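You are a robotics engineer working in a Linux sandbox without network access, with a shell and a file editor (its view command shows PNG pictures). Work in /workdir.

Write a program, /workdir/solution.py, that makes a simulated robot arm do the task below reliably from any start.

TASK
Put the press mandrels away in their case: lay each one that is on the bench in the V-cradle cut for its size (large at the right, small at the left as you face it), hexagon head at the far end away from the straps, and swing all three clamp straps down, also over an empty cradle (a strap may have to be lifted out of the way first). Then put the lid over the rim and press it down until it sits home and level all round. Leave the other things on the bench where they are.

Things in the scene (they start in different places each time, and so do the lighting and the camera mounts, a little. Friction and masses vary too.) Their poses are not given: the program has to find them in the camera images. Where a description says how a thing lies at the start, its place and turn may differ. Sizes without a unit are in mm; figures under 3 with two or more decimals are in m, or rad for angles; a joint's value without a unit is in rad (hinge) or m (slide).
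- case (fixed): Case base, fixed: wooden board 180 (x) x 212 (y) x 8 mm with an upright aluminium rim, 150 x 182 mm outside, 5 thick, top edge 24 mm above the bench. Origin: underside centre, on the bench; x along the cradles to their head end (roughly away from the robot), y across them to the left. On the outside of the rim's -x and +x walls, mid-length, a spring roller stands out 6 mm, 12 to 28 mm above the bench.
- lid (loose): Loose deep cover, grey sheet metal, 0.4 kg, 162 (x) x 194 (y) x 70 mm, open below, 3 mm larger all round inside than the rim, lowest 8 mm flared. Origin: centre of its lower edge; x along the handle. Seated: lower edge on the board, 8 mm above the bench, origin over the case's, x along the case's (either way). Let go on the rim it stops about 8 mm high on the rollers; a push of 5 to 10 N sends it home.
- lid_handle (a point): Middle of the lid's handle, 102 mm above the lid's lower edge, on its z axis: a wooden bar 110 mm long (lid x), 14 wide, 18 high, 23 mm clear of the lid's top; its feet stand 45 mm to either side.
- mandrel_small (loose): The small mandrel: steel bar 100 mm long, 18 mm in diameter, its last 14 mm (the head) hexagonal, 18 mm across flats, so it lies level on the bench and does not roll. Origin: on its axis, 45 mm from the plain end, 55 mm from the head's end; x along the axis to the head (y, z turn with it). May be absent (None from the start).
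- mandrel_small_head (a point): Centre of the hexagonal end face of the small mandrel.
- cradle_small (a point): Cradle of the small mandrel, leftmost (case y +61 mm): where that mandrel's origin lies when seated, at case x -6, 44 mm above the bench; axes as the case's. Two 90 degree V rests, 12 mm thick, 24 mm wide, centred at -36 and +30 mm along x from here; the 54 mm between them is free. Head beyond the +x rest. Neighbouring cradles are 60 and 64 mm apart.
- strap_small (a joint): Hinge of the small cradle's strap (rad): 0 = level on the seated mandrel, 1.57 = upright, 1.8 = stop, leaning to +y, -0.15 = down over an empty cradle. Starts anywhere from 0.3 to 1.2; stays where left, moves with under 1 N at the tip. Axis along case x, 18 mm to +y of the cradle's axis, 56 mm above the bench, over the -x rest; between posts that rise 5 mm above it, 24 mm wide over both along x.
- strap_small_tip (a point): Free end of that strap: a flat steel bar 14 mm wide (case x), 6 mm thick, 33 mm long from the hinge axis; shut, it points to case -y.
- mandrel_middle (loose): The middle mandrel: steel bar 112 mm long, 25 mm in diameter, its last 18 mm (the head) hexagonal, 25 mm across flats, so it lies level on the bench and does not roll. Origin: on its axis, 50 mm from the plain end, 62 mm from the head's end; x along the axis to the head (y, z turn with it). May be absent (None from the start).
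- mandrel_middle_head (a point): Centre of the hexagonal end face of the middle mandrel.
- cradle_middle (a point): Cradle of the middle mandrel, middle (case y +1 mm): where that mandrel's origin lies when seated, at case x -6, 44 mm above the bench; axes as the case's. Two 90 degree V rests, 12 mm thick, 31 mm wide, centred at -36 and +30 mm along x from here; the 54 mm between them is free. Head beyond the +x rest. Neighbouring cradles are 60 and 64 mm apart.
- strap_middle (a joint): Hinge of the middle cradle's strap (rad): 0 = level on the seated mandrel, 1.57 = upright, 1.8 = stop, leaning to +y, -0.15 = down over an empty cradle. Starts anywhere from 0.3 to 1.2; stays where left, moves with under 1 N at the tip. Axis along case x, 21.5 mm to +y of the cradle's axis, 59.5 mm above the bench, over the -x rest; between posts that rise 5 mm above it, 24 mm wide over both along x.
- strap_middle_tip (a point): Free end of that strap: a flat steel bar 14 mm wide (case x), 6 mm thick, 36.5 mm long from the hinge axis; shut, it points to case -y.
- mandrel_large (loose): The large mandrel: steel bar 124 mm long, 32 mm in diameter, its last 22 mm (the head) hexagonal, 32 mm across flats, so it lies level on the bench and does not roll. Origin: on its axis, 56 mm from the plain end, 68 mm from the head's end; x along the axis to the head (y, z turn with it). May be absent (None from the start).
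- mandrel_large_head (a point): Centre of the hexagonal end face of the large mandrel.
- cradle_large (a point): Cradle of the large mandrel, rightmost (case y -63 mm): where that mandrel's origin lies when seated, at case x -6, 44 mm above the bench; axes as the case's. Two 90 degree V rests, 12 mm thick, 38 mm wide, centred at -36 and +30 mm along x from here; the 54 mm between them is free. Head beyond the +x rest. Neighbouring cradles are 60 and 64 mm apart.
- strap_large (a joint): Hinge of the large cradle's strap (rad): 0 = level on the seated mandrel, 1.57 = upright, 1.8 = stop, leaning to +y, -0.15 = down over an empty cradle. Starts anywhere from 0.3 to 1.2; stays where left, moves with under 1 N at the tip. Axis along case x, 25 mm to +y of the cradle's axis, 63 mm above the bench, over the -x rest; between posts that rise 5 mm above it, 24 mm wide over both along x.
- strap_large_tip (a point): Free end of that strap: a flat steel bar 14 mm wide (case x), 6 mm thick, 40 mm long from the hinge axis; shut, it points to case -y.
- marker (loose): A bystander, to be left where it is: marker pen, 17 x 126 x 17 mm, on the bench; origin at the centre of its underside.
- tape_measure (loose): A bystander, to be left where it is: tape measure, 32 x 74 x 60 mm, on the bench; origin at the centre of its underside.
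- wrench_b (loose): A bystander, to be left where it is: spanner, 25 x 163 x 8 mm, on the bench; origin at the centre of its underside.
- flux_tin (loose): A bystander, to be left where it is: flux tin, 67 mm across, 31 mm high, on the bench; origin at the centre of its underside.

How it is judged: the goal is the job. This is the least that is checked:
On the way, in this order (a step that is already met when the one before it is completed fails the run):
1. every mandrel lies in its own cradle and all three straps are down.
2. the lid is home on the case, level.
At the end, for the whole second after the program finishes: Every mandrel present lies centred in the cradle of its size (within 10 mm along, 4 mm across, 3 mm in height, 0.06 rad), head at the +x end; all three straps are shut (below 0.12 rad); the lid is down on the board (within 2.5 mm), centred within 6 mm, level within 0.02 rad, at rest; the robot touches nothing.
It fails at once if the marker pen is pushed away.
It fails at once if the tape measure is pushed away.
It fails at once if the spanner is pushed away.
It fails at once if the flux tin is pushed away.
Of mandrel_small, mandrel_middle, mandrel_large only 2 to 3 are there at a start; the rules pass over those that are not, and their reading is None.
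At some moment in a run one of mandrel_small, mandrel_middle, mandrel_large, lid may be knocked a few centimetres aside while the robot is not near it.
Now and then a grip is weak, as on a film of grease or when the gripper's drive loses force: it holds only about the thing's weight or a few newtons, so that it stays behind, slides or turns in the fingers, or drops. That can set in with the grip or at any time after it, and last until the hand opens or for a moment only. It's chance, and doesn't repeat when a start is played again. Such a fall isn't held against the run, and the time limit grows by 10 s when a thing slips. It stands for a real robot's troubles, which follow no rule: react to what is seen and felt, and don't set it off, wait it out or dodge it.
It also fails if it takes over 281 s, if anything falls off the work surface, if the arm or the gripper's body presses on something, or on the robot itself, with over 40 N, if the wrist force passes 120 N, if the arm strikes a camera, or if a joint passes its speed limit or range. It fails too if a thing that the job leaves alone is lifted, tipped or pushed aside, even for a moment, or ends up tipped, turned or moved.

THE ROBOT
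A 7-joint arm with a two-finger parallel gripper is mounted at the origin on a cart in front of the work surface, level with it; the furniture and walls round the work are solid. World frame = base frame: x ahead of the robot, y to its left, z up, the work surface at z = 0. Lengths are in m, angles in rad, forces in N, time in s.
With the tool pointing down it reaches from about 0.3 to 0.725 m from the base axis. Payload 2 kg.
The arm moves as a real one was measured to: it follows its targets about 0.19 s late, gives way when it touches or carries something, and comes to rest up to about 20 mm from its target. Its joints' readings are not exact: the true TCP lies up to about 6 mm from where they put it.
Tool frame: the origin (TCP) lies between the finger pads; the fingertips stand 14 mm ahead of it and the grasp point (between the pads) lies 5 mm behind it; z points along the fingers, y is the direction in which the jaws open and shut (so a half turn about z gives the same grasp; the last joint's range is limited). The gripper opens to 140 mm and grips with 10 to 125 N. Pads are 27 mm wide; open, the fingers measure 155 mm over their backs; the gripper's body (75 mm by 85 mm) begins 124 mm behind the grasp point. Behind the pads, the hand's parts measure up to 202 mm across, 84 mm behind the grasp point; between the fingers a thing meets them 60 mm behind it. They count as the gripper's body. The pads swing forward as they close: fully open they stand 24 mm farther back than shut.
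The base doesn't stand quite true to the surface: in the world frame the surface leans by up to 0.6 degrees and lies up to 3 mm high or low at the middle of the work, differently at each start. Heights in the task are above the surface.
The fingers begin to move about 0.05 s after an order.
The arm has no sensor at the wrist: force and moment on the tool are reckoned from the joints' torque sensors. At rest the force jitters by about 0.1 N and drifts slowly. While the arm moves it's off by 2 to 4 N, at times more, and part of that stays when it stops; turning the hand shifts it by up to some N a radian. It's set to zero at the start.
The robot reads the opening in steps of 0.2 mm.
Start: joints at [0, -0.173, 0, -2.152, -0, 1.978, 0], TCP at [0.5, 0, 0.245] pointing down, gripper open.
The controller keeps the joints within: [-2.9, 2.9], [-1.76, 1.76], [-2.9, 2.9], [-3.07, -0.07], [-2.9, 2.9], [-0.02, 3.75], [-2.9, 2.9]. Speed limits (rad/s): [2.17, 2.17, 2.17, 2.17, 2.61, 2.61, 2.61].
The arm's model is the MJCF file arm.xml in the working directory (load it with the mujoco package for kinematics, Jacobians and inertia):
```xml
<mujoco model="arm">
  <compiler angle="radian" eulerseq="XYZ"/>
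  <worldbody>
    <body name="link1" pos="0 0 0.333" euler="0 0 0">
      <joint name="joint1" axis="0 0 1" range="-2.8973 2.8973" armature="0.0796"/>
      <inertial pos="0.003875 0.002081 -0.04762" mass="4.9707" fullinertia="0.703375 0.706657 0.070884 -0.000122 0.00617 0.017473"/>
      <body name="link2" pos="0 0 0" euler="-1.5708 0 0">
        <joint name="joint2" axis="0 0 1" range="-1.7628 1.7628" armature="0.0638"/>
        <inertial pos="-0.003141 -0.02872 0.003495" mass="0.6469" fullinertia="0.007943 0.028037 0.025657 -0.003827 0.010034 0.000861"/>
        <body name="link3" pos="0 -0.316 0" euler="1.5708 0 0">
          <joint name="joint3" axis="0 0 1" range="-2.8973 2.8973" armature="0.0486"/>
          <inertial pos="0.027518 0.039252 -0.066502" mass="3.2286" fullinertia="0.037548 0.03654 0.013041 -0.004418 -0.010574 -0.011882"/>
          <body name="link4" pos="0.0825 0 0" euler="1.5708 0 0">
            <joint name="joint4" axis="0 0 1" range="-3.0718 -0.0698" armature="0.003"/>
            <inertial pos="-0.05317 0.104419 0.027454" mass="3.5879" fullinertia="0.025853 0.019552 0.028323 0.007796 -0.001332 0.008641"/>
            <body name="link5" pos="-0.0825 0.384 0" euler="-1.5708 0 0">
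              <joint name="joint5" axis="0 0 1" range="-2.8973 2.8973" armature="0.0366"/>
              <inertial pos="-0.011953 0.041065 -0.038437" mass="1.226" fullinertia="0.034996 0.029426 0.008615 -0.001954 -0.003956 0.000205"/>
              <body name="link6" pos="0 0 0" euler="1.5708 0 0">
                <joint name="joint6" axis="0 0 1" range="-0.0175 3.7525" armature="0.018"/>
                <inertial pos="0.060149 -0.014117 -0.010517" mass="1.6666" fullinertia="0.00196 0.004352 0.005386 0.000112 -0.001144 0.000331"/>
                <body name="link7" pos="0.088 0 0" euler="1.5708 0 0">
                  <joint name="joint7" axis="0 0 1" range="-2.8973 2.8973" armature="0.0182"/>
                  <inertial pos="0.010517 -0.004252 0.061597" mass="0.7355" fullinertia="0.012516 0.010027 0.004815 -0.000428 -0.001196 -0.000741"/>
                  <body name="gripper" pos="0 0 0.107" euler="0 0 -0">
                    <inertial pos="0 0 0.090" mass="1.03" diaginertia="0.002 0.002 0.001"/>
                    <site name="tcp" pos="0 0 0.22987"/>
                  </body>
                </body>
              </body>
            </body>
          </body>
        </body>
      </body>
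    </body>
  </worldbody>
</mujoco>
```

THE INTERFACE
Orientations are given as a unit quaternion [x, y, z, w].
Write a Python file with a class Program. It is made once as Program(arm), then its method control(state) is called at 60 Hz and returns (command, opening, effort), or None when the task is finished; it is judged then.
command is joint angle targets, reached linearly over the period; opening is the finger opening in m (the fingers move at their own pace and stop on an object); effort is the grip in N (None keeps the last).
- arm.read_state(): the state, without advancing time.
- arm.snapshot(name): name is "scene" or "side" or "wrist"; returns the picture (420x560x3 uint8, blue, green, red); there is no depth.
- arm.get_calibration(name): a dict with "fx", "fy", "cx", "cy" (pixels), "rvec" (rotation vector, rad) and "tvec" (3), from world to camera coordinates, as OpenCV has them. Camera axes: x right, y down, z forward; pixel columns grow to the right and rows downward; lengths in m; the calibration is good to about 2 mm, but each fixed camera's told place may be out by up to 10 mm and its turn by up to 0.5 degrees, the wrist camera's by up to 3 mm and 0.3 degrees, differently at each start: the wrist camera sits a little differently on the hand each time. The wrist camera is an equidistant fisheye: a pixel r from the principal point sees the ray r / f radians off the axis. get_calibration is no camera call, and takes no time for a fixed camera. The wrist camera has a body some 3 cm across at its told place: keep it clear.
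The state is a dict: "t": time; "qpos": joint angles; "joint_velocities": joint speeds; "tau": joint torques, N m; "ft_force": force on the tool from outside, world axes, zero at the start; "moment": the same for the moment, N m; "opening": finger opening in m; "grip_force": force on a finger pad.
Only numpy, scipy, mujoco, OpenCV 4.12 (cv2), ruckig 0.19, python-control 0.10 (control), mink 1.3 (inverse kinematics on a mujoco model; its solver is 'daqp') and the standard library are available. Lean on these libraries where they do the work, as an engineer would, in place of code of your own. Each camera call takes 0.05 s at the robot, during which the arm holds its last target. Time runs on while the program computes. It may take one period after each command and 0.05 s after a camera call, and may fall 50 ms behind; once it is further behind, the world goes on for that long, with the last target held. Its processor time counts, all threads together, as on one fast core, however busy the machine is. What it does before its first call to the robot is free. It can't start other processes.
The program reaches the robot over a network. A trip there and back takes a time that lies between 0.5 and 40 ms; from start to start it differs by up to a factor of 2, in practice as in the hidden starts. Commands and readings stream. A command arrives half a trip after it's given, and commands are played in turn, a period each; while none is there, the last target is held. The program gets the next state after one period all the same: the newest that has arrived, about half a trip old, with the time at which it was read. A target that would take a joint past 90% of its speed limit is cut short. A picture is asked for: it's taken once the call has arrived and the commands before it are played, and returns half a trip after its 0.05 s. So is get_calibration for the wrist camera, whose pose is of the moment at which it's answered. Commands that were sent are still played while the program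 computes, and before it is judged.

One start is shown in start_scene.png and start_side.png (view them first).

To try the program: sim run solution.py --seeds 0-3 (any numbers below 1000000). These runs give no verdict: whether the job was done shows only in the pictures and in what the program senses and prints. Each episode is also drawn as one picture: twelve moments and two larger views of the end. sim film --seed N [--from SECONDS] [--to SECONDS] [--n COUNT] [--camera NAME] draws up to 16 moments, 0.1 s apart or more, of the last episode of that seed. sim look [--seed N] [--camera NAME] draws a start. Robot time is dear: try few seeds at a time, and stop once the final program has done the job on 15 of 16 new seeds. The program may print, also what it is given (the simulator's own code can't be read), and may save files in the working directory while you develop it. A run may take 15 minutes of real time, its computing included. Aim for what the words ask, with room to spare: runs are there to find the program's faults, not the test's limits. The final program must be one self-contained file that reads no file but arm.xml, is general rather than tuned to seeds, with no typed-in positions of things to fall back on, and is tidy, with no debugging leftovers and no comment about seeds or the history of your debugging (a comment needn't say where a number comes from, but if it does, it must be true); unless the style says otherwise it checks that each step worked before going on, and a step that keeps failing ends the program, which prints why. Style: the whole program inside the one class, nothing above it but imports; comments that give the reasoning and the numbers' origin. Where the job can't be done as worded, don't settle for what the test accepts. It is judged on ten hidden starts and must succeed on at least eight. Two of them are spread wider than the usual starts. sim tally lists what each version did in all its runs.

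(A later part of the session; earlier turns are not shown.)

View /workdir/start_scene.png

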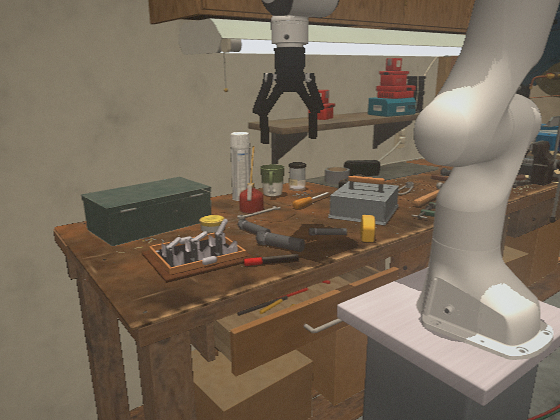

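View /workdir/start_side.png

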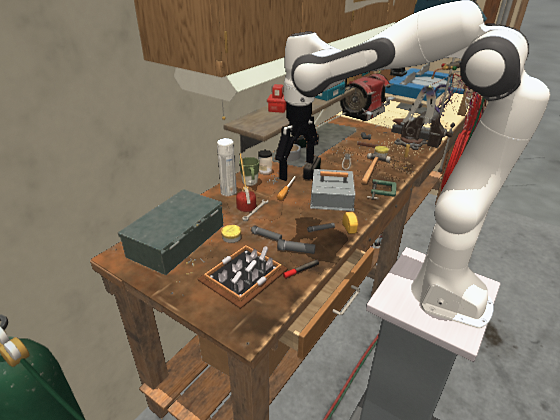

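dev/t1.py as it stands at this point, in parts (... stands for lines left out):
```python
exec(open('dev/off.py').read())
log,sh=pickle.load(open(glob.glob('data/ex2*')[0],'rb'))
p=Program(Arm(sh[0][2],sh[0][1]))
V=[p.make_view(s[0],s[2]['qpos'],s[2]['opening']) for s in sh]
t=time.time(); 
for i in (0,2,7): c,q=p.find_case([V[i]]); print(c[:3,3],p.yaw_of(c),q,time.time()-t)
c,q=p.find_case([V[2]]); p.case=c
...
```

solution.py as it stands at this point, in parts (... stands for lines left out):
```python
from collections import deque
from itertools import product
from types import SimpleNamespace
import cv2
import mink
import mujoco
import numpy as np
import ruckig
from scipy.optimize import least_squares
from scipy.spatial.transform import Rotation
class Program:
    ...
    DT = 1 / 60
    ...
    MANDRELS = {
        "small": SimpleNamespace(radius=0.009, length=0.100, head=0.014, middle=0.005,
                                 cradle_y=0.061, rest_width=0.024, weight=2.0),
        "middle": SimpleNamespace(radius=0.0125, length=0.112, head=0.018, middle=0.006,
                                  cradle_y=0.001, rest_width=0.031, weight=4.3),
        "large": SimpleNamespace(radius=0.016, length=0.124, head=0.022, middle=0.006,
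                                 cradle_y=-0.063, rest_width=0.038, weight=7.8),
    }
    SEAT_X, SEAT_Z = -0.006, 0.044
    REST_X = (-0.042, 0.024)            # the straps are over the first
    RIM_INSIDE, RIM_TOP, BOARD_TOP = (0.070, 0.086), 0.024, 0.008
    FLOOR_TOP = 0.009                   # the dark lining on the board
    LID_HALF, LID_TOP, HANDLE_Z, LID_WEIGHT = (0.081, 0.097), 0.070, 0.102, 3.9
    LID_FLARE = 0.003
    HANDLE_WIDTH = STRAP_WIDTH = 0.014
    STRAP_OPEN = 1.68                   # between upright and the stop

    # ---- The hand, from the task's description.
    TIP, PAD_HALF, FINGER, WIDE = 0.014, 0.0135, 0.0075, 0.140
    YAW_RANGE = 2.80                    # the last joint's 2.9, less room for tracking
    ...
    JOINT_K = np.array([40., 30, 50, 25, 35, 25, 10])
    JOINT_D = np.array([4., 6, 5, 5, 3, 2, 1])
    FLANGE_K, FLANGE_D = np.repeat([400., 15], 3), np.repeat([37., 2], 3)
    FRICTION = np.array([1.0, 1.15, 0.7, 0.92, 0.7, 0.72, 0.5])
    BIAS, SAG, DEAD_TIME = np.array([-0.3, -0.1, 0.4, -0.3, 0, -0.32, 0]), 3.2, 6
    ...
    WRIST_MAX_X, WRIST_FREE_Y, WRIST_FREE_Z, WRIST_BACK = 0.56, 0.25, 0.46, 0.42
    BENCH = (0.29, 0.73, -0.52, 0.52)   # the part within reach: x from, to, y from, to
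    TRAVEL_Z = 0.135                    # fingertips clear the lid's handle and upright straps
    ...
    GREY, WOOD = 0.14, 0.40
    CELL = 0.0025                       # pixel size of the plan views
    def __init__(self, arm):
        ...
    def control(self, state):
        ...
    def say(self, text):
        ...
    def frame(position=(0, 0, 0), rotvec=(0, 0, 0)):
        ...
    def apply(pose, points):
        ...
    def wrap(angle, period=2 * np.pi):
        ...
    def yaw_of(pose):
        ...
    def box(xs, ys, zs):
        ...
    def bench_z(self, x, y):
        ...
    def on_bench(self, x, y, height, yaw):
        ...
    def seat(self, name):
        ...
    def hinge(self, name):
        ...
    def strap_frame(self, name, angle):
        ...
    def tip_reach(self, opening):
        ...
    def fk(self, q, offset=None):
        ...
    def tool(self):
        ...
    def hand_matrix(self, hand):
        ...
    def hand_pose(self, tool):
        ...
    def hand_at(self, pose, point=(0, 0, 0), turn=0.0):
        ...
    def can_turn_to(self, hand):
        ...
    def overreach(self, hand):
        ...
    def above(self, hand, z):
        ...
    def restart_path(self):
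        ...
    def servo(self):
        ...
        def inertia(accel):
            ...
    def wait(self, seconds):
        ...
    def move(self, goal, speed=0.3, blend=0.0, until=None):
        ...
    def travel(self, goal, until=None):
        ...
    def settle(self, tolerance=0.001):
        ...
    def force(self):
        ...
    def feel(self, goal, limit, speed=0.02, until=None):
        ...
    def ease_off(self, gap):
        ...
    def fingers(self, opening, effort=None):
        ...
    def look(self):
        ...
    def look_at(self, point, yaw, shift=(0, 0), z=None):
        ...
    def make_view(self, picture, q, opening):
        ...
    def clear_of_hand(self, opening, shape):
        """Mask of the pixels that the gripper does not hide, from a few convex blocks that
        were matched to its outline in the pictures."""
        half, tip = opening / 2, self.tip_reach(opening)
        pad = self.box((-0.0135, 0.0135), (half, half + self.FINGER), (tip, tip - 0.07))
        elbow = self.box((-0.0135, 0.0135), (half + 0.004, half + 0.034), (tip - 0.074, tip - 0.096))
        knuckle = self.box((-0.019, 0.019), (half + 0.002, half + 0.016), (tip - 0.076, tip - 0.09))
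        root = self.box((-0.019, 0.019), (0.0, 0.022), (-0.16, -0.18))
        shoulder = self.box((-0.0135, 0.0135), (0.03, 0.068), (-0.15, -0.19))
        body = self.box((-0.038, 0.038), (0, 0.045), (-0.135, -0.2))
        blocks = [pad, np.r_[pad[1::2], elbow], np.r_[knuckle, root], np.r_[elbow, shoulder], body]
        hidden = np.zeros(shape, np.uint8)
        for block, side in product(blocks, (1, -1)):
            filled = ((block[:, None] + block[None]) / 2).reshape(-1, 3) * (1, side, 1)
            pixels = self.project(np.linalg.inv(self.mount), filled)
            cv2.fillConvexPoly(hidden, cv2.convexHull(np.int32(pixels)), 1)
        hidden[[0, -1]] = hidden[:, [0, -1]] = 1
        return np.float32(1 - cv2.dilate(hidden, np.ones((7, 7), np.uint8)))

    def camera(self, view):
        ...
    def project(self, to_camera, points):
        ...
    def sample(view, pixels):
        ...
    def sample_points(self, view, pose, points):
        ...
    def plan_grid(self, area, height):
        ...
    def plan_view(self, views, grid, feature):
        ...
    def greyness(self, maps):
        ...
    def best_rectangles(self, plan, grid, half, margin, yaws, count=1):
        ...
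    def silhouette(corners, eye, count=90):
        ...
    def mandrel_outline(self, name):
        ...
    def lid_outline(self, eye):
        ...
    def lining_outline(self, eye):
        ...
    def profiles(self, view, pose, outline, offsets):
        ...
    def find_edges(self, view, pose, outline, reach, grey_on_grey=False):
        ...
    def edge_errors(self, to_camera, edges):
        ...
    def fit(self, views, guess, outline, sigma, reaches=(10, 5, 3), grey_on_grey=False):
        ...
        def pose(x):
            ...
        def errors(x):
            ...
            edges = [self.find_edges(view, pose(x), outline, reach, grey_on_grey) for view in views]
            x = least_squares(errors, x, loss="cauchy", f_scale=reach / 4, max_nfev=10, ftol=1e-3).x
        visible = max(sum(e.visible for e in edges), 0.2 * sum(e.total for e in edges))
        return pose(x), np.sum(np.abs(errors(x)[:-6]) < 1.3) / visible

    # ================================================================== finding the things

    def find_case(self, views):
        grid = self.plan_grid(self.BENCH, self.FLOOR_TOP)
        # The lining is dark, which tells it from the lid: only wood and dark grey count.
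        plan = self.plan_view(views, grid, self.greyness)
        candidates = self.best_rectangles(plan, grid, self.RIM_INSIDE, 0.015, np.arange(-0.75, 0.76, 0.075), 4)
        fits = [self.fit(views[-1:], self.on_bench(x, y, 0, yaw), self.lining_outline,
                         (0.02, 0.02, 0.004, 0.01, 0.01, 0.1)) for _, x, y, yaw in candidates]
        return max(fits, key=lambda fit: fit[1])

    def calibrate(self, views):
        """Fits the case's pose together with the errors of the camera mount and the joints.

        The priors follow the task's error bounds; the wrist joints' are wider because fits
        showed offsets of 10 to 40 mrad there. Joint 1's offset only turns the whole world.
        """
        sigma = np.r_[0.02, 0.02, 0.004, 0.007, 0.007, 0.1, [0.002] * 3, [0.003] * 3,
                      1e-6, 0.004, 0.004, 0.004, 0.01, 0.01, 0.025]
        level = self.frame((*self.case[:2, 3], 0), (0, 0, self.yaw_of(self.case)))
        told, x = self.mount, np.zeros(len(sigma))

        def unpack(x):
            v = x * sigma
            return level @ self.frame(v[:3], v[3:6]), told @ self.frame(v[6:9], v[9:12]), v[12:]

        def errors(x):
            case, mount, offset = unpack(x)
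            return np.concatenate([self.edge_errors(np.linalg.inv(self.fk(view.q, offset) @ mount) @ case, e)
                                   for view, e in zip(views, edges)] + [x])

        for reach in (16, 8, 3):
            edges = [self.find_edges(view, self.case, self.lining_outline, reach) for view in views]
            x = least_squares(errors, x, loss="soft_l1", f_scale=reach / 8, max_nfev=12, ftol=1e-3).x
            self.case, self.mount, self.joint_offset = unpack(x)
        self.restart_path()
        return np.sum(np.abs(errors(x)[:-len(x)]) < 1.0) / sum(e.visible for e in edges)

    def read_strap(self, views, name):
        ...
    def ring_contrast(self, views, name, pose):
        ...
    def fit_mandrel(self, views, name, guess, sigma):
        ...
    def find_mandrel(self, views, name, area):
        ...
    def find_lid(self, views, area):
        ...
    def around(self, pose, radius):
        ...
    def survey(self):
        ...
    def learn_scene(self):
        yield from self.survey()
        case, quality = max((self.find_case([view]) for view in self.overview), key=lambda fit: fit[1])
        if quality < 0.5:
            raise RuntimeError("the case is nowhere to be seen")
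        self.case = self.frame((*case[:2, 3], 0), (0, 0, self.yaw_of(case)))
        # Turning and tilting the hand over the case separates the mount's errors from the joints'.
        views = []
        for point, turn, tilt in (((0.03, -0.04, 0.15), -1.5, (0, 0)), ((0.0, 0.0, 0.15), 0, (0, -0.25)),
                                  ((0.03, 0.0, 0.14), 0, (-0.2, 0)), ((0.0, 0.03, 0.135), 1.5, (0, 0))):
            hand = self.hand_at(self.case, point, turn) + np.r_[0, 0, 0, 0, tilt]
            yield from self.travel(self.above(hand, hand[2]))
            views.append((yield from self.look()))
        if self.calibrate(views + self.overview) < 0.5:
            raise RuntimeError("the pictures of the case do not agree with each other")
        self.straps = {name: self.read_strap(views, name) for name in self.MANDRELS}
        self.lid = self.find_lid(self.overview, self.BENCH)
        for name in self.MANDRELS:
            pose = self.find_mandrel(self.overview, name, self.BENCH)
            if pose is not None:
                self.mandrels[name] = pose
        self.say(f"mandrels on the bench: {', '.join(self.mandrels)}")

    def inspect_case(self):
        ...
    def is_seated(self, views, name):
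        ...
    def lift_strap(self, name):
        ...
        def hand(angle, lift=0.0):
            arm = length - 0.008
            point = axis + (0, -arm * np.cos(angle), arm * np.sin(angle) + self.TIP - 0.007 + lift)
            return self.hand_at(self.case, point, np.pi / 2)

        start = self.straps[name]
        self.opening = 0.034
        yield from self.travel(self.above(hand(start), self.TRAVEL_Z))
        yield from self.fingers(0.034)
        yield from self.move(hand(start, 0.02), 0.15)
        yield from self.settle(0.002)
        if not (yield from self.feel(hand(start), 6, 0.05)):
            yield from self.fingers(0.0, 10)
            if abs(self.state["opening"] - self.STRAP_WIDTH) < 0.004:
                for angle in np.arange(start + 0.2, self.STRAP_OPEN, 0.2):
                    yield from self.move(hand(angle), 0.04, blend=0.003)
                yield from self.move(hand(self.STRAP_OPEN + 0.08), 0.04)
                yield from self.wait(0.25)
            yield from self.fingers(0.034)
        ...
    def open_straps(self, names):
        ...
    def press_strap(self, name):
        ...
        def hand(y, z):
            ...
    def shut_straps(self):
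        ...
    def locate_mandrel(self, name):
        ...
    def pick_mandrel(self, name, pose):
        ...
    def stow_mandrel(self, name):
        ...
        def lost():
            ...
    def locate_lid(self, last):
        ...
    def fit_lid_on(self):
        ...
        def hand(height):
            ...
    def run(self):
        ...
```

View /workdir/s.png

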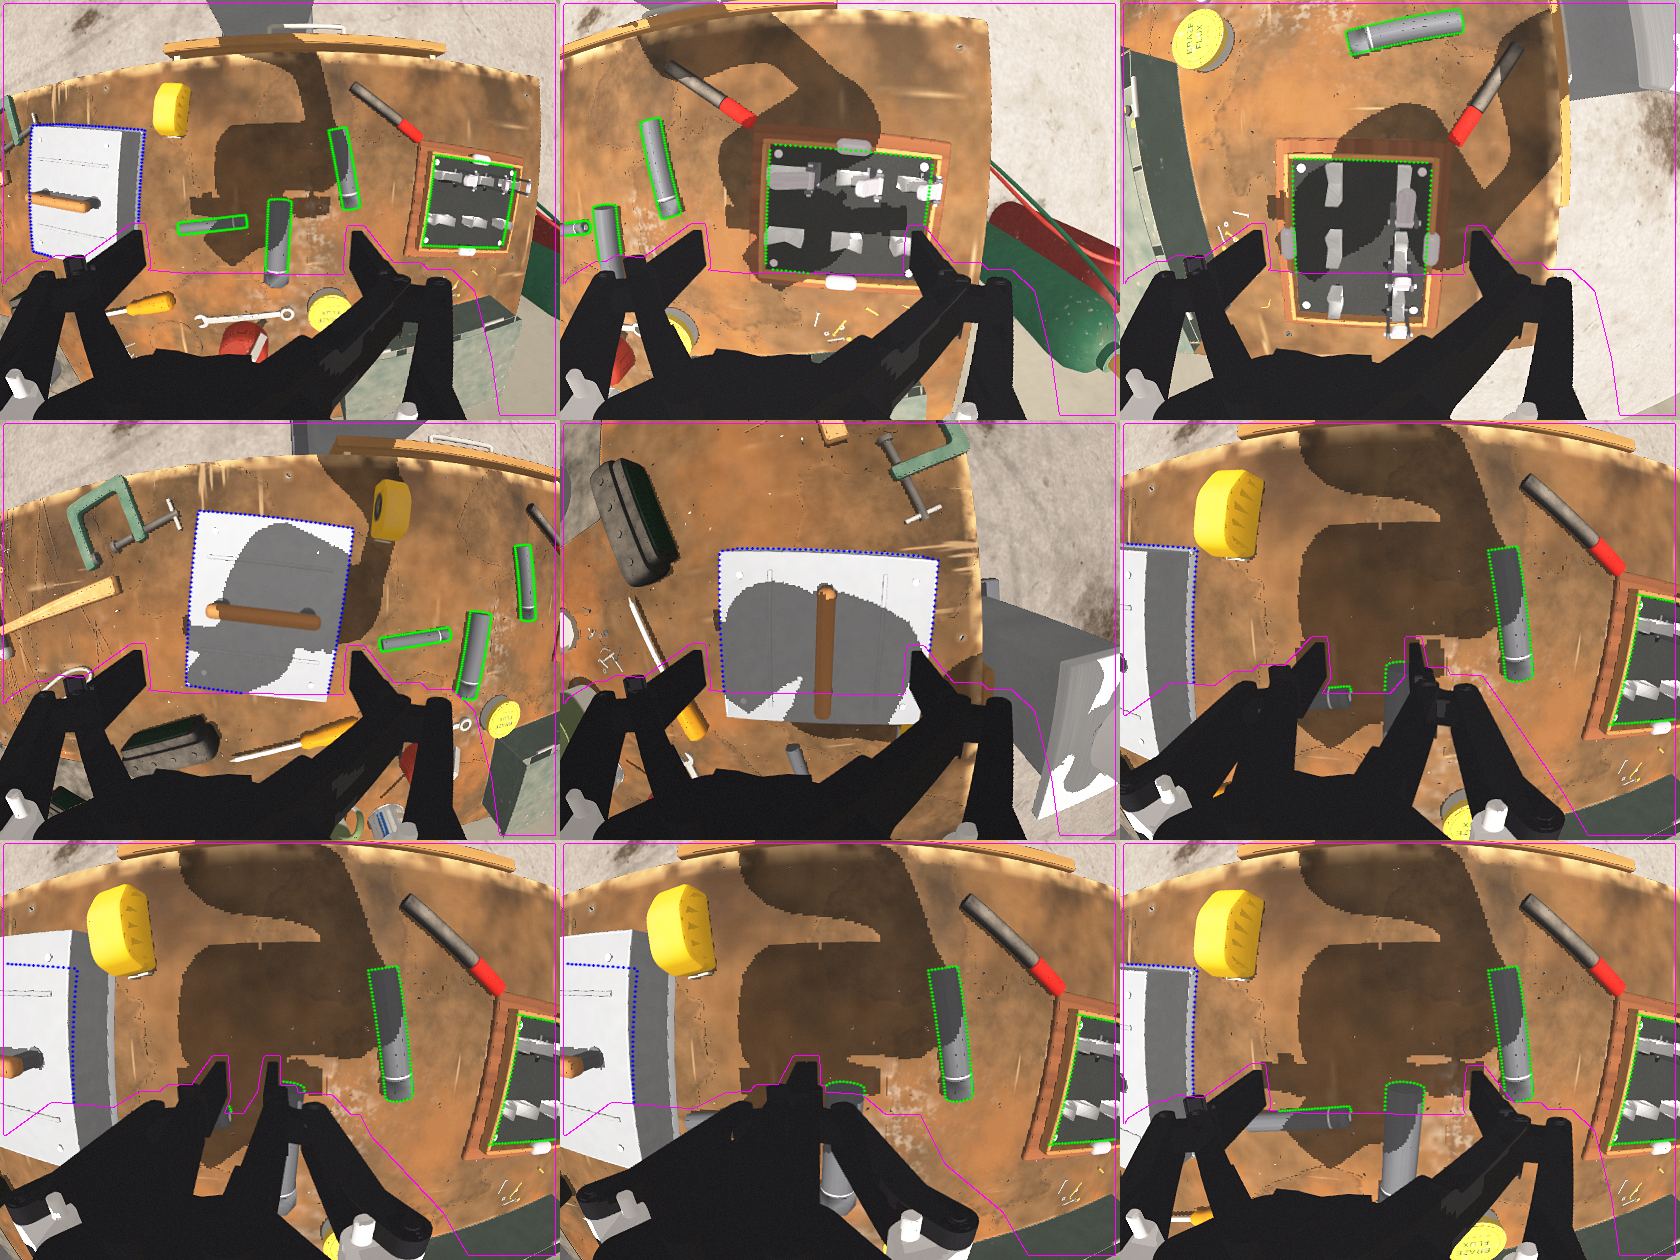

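```bash
cd /workdir; python - <<'EOF'
s=open('solution.py').read()
s=s.replace("body = self.box((-0.038, 0.038), (0, 0.045), (-0.135, -0.2))","body = self.box((-0.038, 0.038), (0, 0.045), (-0.164, -0.2))")
s=s.replace("root = self.box((-0.019, 0.019), (0.0, 0.022), (-0.16, -0.18))","root = self.box((-0.019, 0.019), (0.008, 0.022), (-0.165, -0.18))")
s=s.replace("LID_FLARE = 0.003","LID_FLARE = 0.0035")
open('solution.py','w').write(s)
EOF
cat > dev/t2.py <<'EOF'
exec(open('dev/t1.py').read().split("t=time")[0])
c,q=p.find_case([V[2]]); p.case=c
print(p.calibrate([V[i] for i in (0,2,3,4,5,6,9)]),p.case[:3,3],p.case[:3,2],p.joint_offset*1e3)
I=[]
for i in (2,3,4,5):
    im=sh[i][0].copy(); k=5
    u=np.int32(p.project(np.linalg.inv(p.camera(V[i]))@p.case,[(-.04,.02,.06)])[0])-110
    im=cv2.resize(im,None,fx=k,fy=k,interpolation=cv2.INTER_CUBIC)
    for n in p.MANDRELS:
        L=p.hinge(n)[1]
        for a,col in ((.3,(255,0,0)),(.6,(0,255,0)),(.9,(0,255,255)),(1.2,(0,0,255))):
            cs=p.box((-.007,.007),(0,-L),(-.003,.003))
            px=p.project(np.linalg.inv(p.camera(V[i]))@p.strap_frame(n,a),cs)
            cv2.polylines(im,[cv2.convexHull(np.int32((px+.5)*k))],True,col,1,cv2.LINE_AA)
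    I.append(im[u[1]*k:u[1]*k+220*k,u[0]*k:u[0]*k+220*k][100:-100,100:-100])
sheet(I,2)
I=[]
for i in (0,11,13,15):
    im=sh[i][0].copy(); im[cv2.Canny(np.uint8(V[i].clear*255),50,100)>0]=(255,0,255); I.append(im)
sheet(I,2,'w.png')
EOF
OMP_NUM_THREADS=1 python dev/t2.py
```

View /workdir/s.png

View /workdir/w.png

```text
0.773109243697479 [0.529 0.334 0.   ] [-0.009 -0.014  1.   ] [-0.     0.473  1.3   -0.561 15.701 -1.688 24.748]
```

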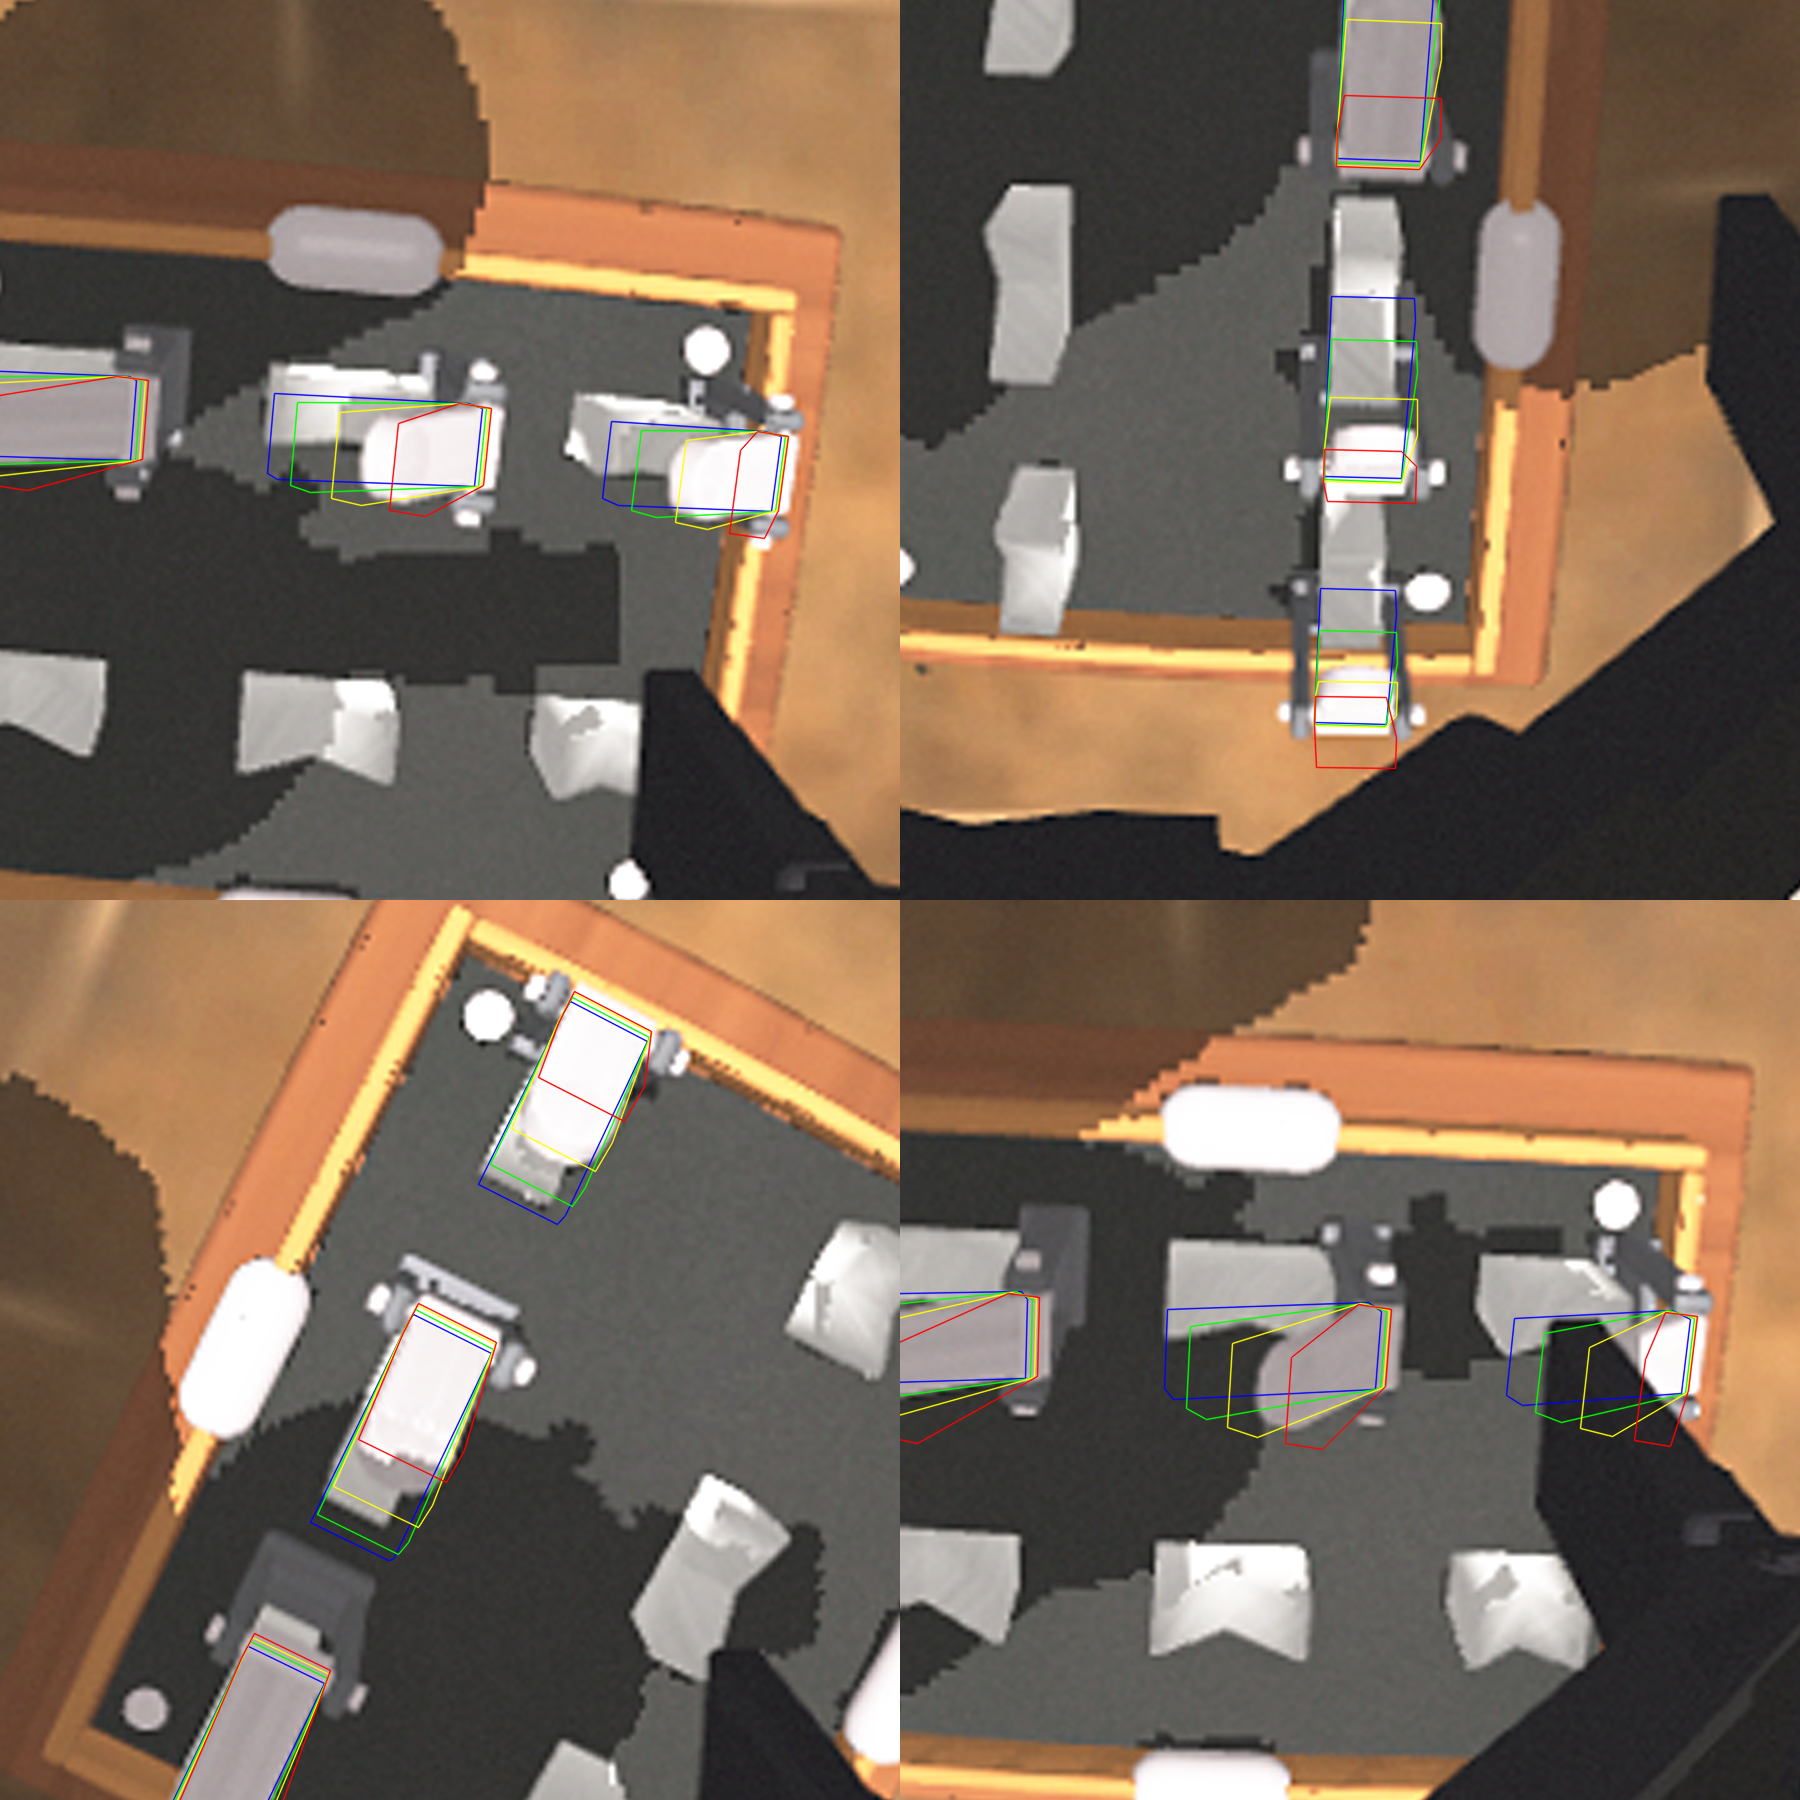

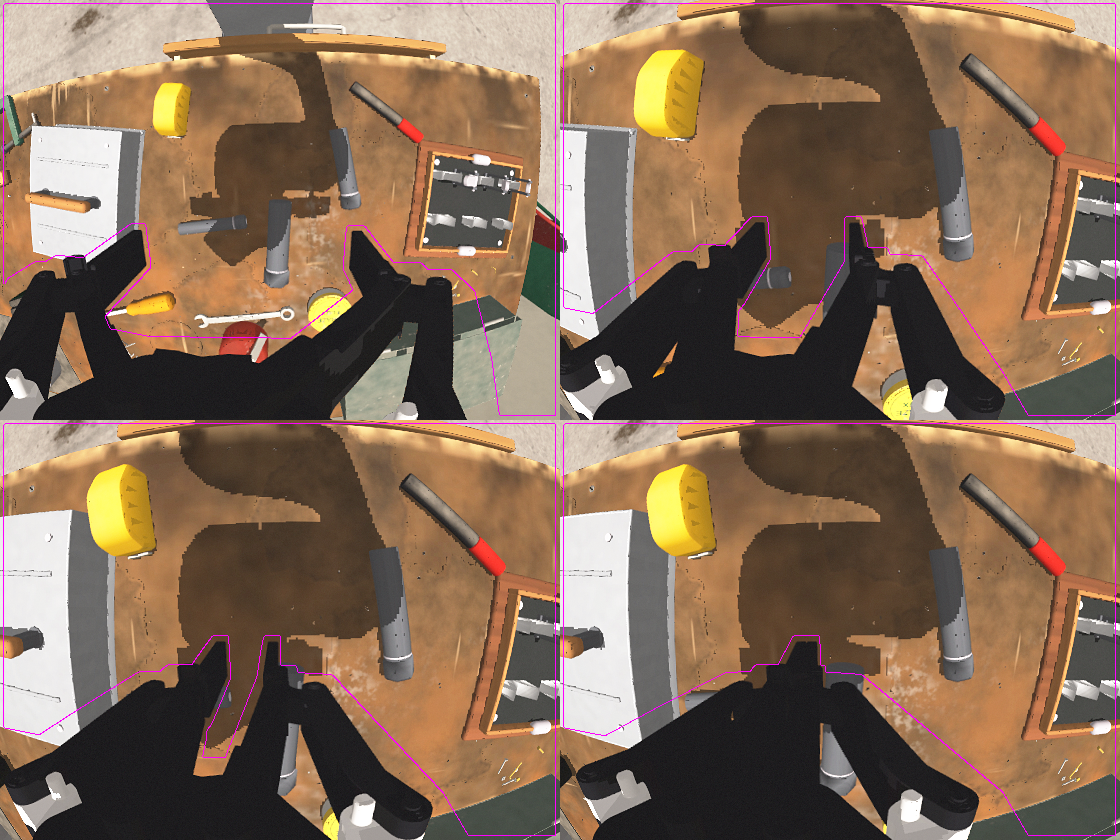

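```bash
cd /workdir; python - <<'EOF'
s=open('solution.py').read()
a=s.index("    def find_case("); b=s.index("    def calibrate(")
s=s[:a]+'''    def find_case(self, views):
        grid = self.plan_grid(self.BENCH, self.FLOOR_TOP)
        plan = self.plan_view(views, grid, self.greyness)
        fits = []
        for score, x, y, yaw in self.best_rectangles(plan, grid, self.RIM_INSIDE, 0.015,
                                                     np.arange(-0.75, 0.76, 0.075), 4):
            nearest = min(views, key=lambda view: abs(self.camera(view)[1, 3] - y))
            pose, quality = self.fit([nearest], self.on_bench(x, y, 0, yaw), self.lining_outline,
                                     (0.02, 0.02, 0.004, 0.01, 0.01, 0.1))
            fits.append((pose, score * quality))
        pose, merit = max(fits, key=lambda fit: fit[1])
        return pose if merit > 0.3 else None

'''+s[b:]
s=s.replace('''        case, quality = max((self.find_case([view]) for view in self.overview), key=lambda fit: fit[1])
        if quality < 0.5:
''','''        case = self.find_case(self.overview)
        if case is None:
''')
open('solution.py','w').write(s)
EOF
cat > dev/wrap.py <<'EOF'

import pickle, time, os, traceback
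np.set_printoptions(precision=3, suppress=True, linewidth=170)
Base = Program
class Program(Base):
    def __init__(s, arm):
        c = arm.get_calibration('scene'); s.tag = '%s_%06d' % (TAG, int(abs(c['tvec'][0]) * 1e9) % 1000000)
        s.f = open('data/%s.pkl' % s.tag, 'wb'); s.buf = []; s.nv = 0
        super().__init__(arm); print('tag', s.tag); pickle.dump(('init', s.state, s.lens), s.f)
    def make_view(s, pic, q, op):
        pickle.dump(('view', dict(pic=pic, q=q, op=op, t=s.state['t'], case=s.case, mount=s.mount, off=s.joint_offset, mandrels=dict(s.mandrels), lid=s.lid)), s.f); s.f.flush(); s.nv += 1
        return super().make_view(pic, q, op)
    def control(s, st):
        r = super().control(st)
        s.buf.append(np.r_[st['t'], s.tool()[:3, 3], s.fk(s.refs[0])[:3, 3], st['ft_force'], st['opening'], st['grip_force'], s.touching, st['qpos'], s.sent[-1], s.refs[0], s.bias, s.friction])
        if len(s.buf) >= 30 or r is None: pickle.dump(('log', np.array(s.buf)), s.f); s.f.flush(); s.buf = []
        return r
    def calibrate(s, v):
        r = super().calibrate(v); s.say(f'cal {r:.2f} case {s.case[:3,3]} yaw {s.yaw_of(s.case):.2f} n {s.case[:2,2]} dq {s.joint_offset*1e3}'); return r
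    def inspect_case(s):
        r = yield from super().inspect_case(); s.say(f'[v{s.nv-1}] straps {np.array(list(s.straps.values()))} seated {s.seated}'); return r
    def press_strap(s, n):
        r = yield from super().press_strap(n); s.say(f'press {n} {r:.3f}'); return r
    def ease_off(s, g):
        t = s.tool()[:3, 3]; s.say(f'touch at {t} tip over bench {1e3*(t[2]-s.tip_reach(s.state["opening"])-s.bench_z(*t[:2])):.1f}'); yield from super().ease_off(g)
EOF
cat > dev/go.sh <<'EOF'
#!/bin/bash
# usage: go.sh tag seeds [extra]
cd /workdir; (cat solution.py; echo "TAG='$1'"; cat dev/wrap.py $3) > dev/run_$1.py; sim run dev/run_$1.py --seeds $2
EOF
chmod +x dev/go.sh; time dev/go.sh a 3
```

```text
seed 3: ran (55.24 s, 0.89 s of it while the program computed)
  peaks (forces smoothed over 0.04 s; joint_speed as a share of its limit): {'wrist_N': 6.5, 'joint_speed': 0.53}
  printed:
    tag a_610186
      12.0 s  cal 0.79 case [0.526 0.334 0.   ] yaw -0.10 n [-0.008 -0.005] dq [ 0.     0.747  4.813  0.589 11.182 -8.553 30.097]
      12.0 s  mandrels on the bench: small, middle, large
      29.0 s  [v8] straps [1.275 1.575 1.575] seated set()
      37.4 s  [v10] straps [1.35  1.575 1.575] seated set()
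      45.7 s  [v12] straps [1.425 1.575 1.575] seated set()
      53.9 s  [v14] straps [1.425 1.575 1.65 ] seated set()
      53.9 s  giving up: the strap of the small cradle will not stay up
seed 3 drawn, picture: /workdir/pics/film_3_3.png
1 run

real	1m2.482s
user	0m0.028s
sys	0m0.012s
```

```bash
cd /workdir; cat >> dev/off.py <<'EOF'
def load(tag):
    f=open(sorted(glob.glob(f'data/{tag}*.pkl'))[0],'rb'); V=[];L=[]
    while True:
        try: r=pickle.load(f)
        except Exception: break
        if r[0]=='init': p=Program(Arm(r[1],r[2]))
        elif r[0]=='view': V.append(r[1])
        else: L.append(r[1])
    told=p.mount; views=[]
    for v in V:
        p.mount=v['mount']; w=p.make_view(v['pic'],v['q'],v['op']); w.pic=v['pic']; w.d=v; views.append(w)
    p.told=told; p.case=V[-1]['case']; p.joint_offset=V[-1]['off']
    return p,views,np.vstack(L)
def crop(p,v,pose,k=3,r=120):
    u=np.int32(p.project(np.linalg.inv(p.camera(v))@pose,[(0,0,.03)])[0]); M=np.float32([[k,0,(r-u[0])*k],[0,k,(r-u[1])*k]])
    return cv2.warpAffine(v.pic,M,(2*r*k,2*r*k),flags=cv2.INTER_CUBIC),M
def poly(p,im,M,v,pose,pts,col):
    px=p.project(np.linalg.inv(p.camera(v))@pose,pts)@M[:,:2].T+M[:,2]; cv2.polylines(im,[cv2.convexHull(np.int32(px))],True,col,1,cv2.LINE_AA)
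def plot(L,t0=0,t1=999,name='w.png'):
    import matplotlib; matplotlib.use('Agg'); import matplotlib.pyplot as plt
    L=L[(L[:,0]>t0)&(L[:,0]<t1)]; f,a=plt.subplots(4,1,figsize=(18,11),sharex=True); t=L[:,0]
    a[0].plot(t,L[:,1:4]); a[1].plot(t,(L[:,1:4]-L[:,4:7])*1e3); a[1].set_ylim(-8,8); a[2].plot(t,L[:,7:10]); a[3].plot(t,L[:,10]*1e3,t,L[:,11],t,L[:,12]*20)
    for x in a: x.grid()
    plt.tight_layout(); plt.savefig(name,dpi=90)
EOF
cat > dev/t3.py <<'EOF'
exec(open('dev/off.py').read())
p,V,L=load('a_'); I=[]
for i in (3,4,5,6,7,8,13,14):
    im,M=crop(p,V[i],p.case,2,120)
    for n in p.MANDRELS:
        for a,col in ((1.3,(255,0,0)),(1.7,(0,0,255))):
            if i>6: poly(p,im,M,V[i],p.strap_frame(n,a),p.box((-.007,.007),(0,-p.hinge(n)[1]),(-.003,.003)),col)
    I.append(im)
sheet(I,4); plot(L,0,30)
EOF
python dev/t3.py
```

View /workdir/s.png

View /workdir/w.png

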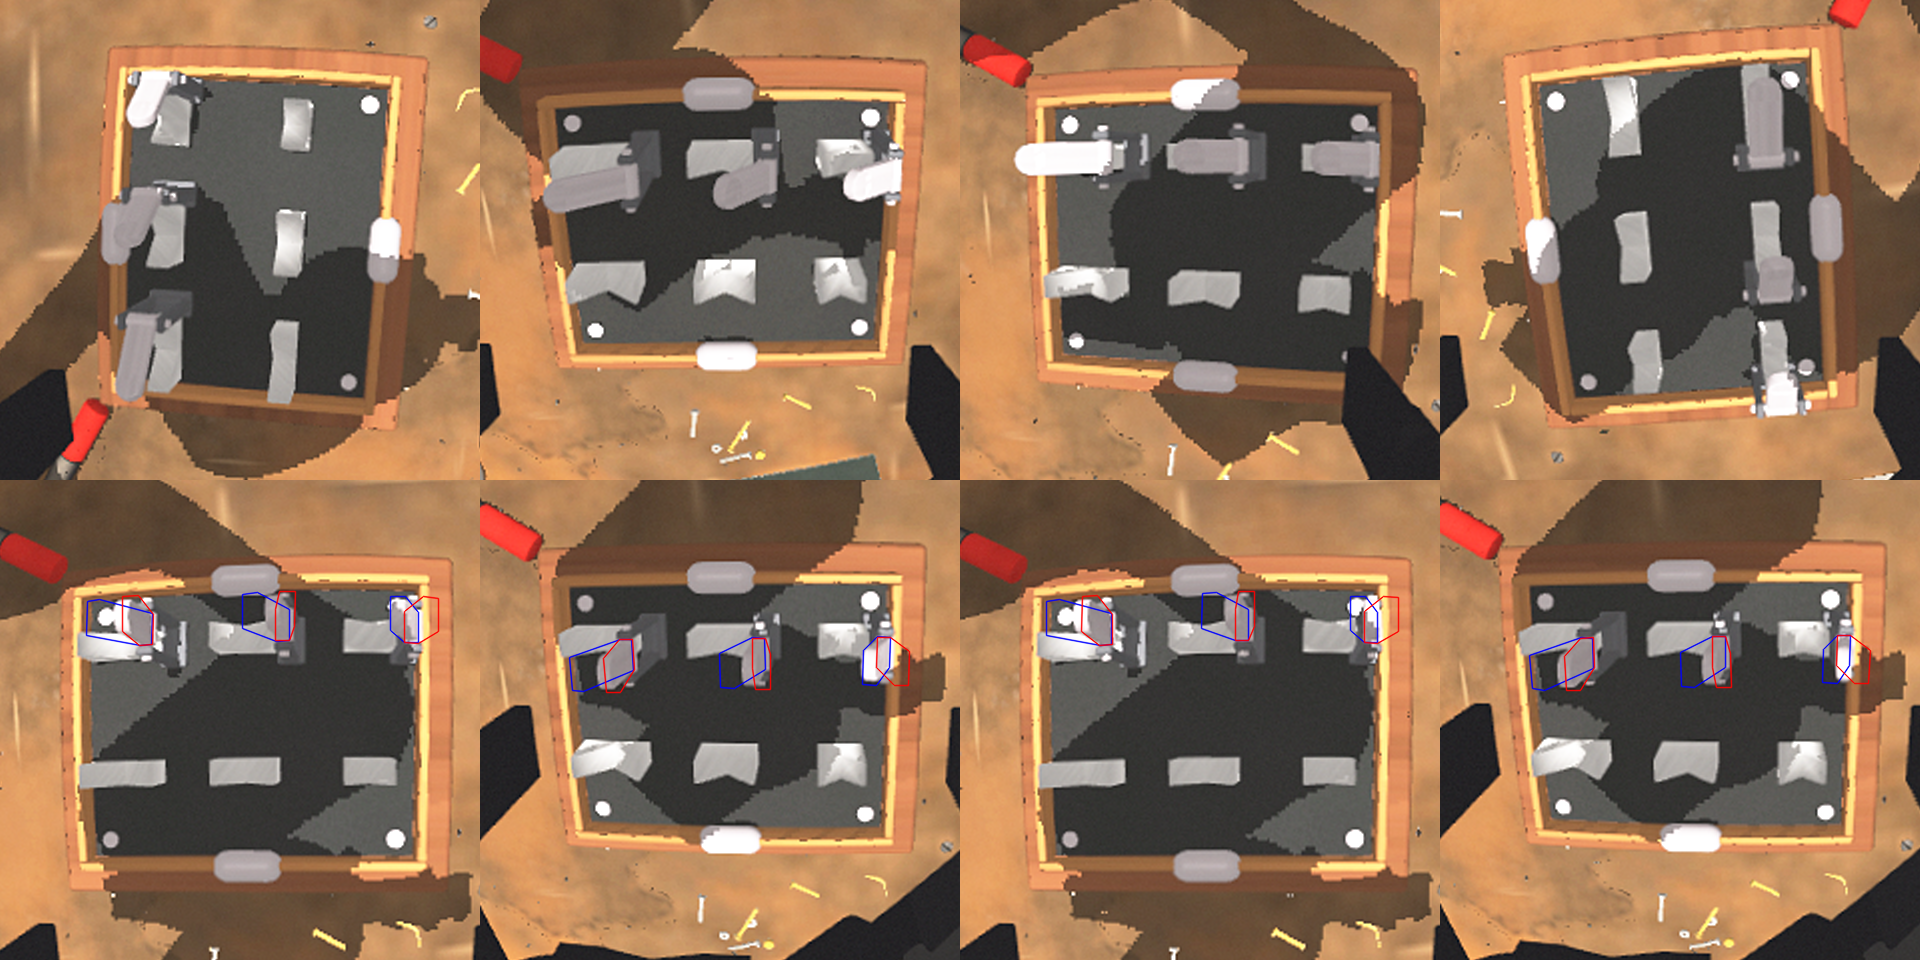

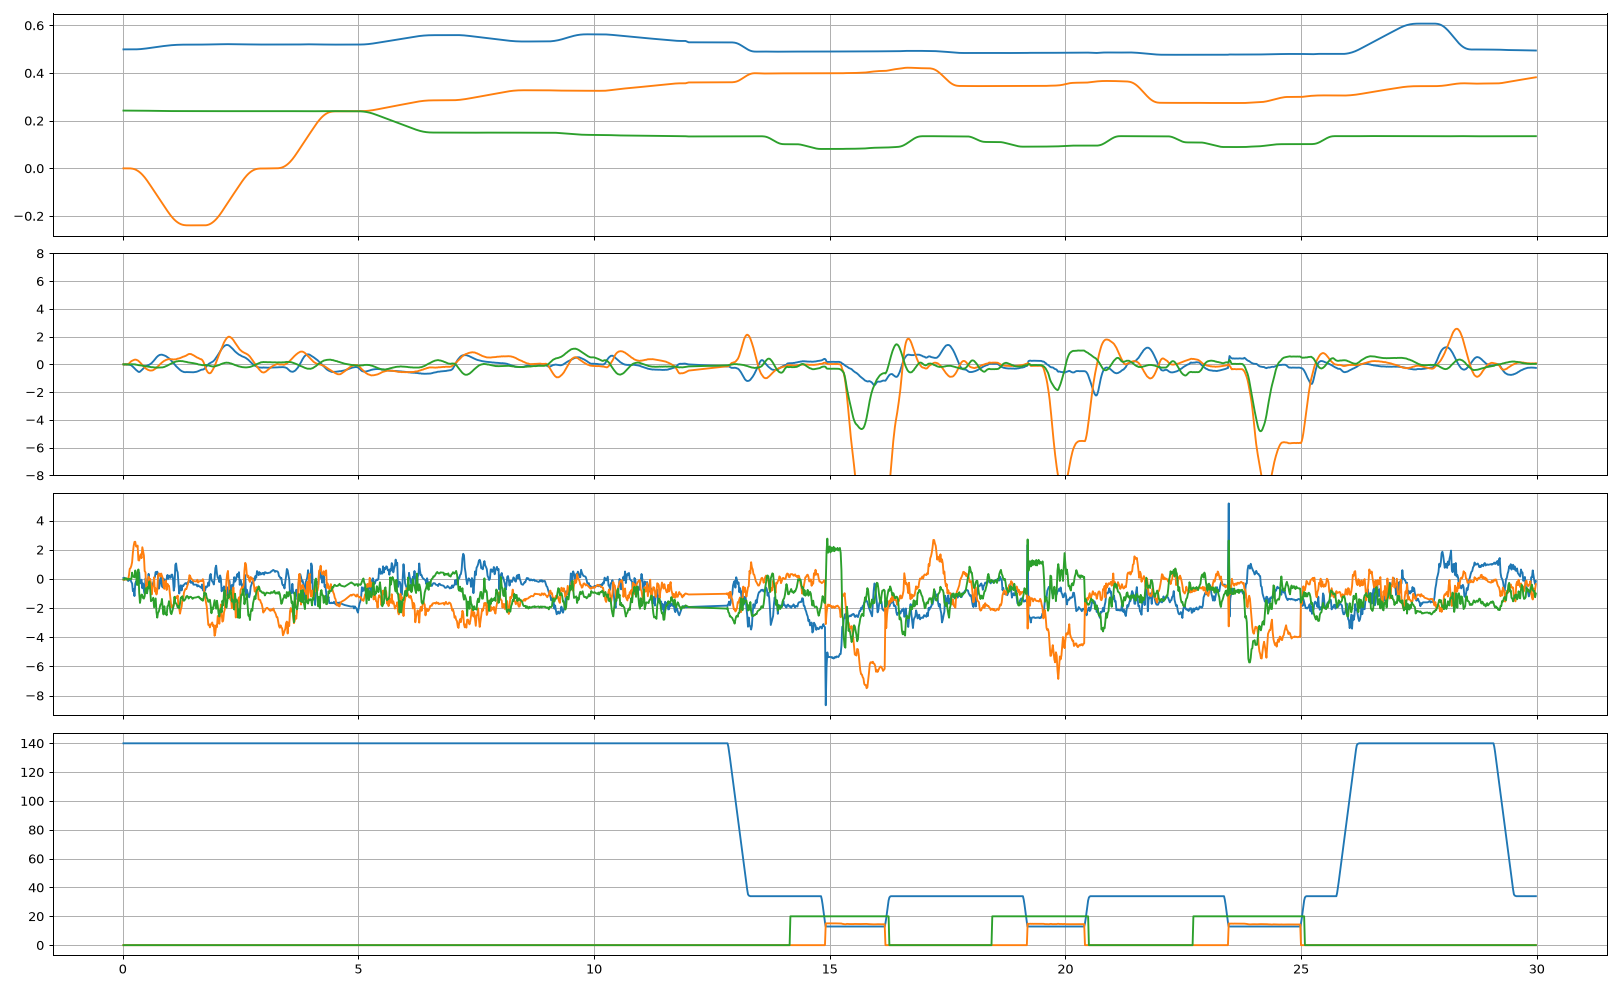

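```bash
cd /workdir; python - <<'EOF'
s=open('solution.py').read()
s=s.replace('''                yield from self.move(hand(self.STRAP_OPEN + 0.08), 0.04)
                yield from self.wait(0.25)
''','''                # Friction at the pads holds the soft arm some 10 mm back: pull until it arrives.
                end, left = hand(self.STRAP_OPEN), self.case[:3, 1]
                yield from self.move(end + np.r_[0.03 * left, 0, 0, 0], 0.03,
                                     until=lambda: (self.tool()[:3, 3] - end[:3]) @ left > -0.002)
''')
open('solution.py','w').write(s)
EOF
time dev/go.sh b 3
```

```text
seed 3: ran (95.46 s, 1.11 s of it while the program computed)
  peaks (forces smoothed over 0.04 s; joint_speed as a share of its limit): {'wrist_N': 10.04, 'joint_speed': 0.72}
  printed:
    tag b_610186
      12.0 s  cal 0.79 case [0.526 0.334 0.   ] yaw -0.10 n [-0.008 -0.005] dq [ 0.     0.747  4.813  0.589 11.182 -8.553 30.097]
      12.0 s  mandrels on the bench: small, middle, large
      29.3 s  [v8] straps [1.8 1.8 1.8] seated set()
      35.3 s  touch at [ 0.545 -0.069  0.011] tip over bench 0.1
      41.6 s  [v12] straps [1.8 1.8 1.8] seated set()
      47.0 s  touch at [0.467 0.122 0.01 ] tip over bench -0.7
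      52.2 s  [v16] straps [1.8 1.8 1.8] seated set()
      57.7 s  touch at [0.572 0.027 0.011] tip over bench -0.0
      63.6 s  [v20] straps [1.8 1.8 1.8] seated set()
      67.8 s  press large -0.170
      72.7 s  press middle -0.178
      77.4 s  press small -0.185
      80.1 s  [v22] straps [ 0.075  1.65  -0.15 ] seated set()
      84.6 s  press middle -0.177
      87.3 s  [v24] straps [ 0.15  1.65 -0.15] seated set()
      91.5 s  press middle -0.166
      94.2 s  [v26] straps [ 0.15  1.65 -0.15] seated set()
      94.2 s  giving up: the strap of the middle cradle will not go down
seed 3 drawn, picture: /workdir/pics/film_4_3.png
1 run

real	1m34.334s
user	0m0.026s
sys	0m0.008s
```

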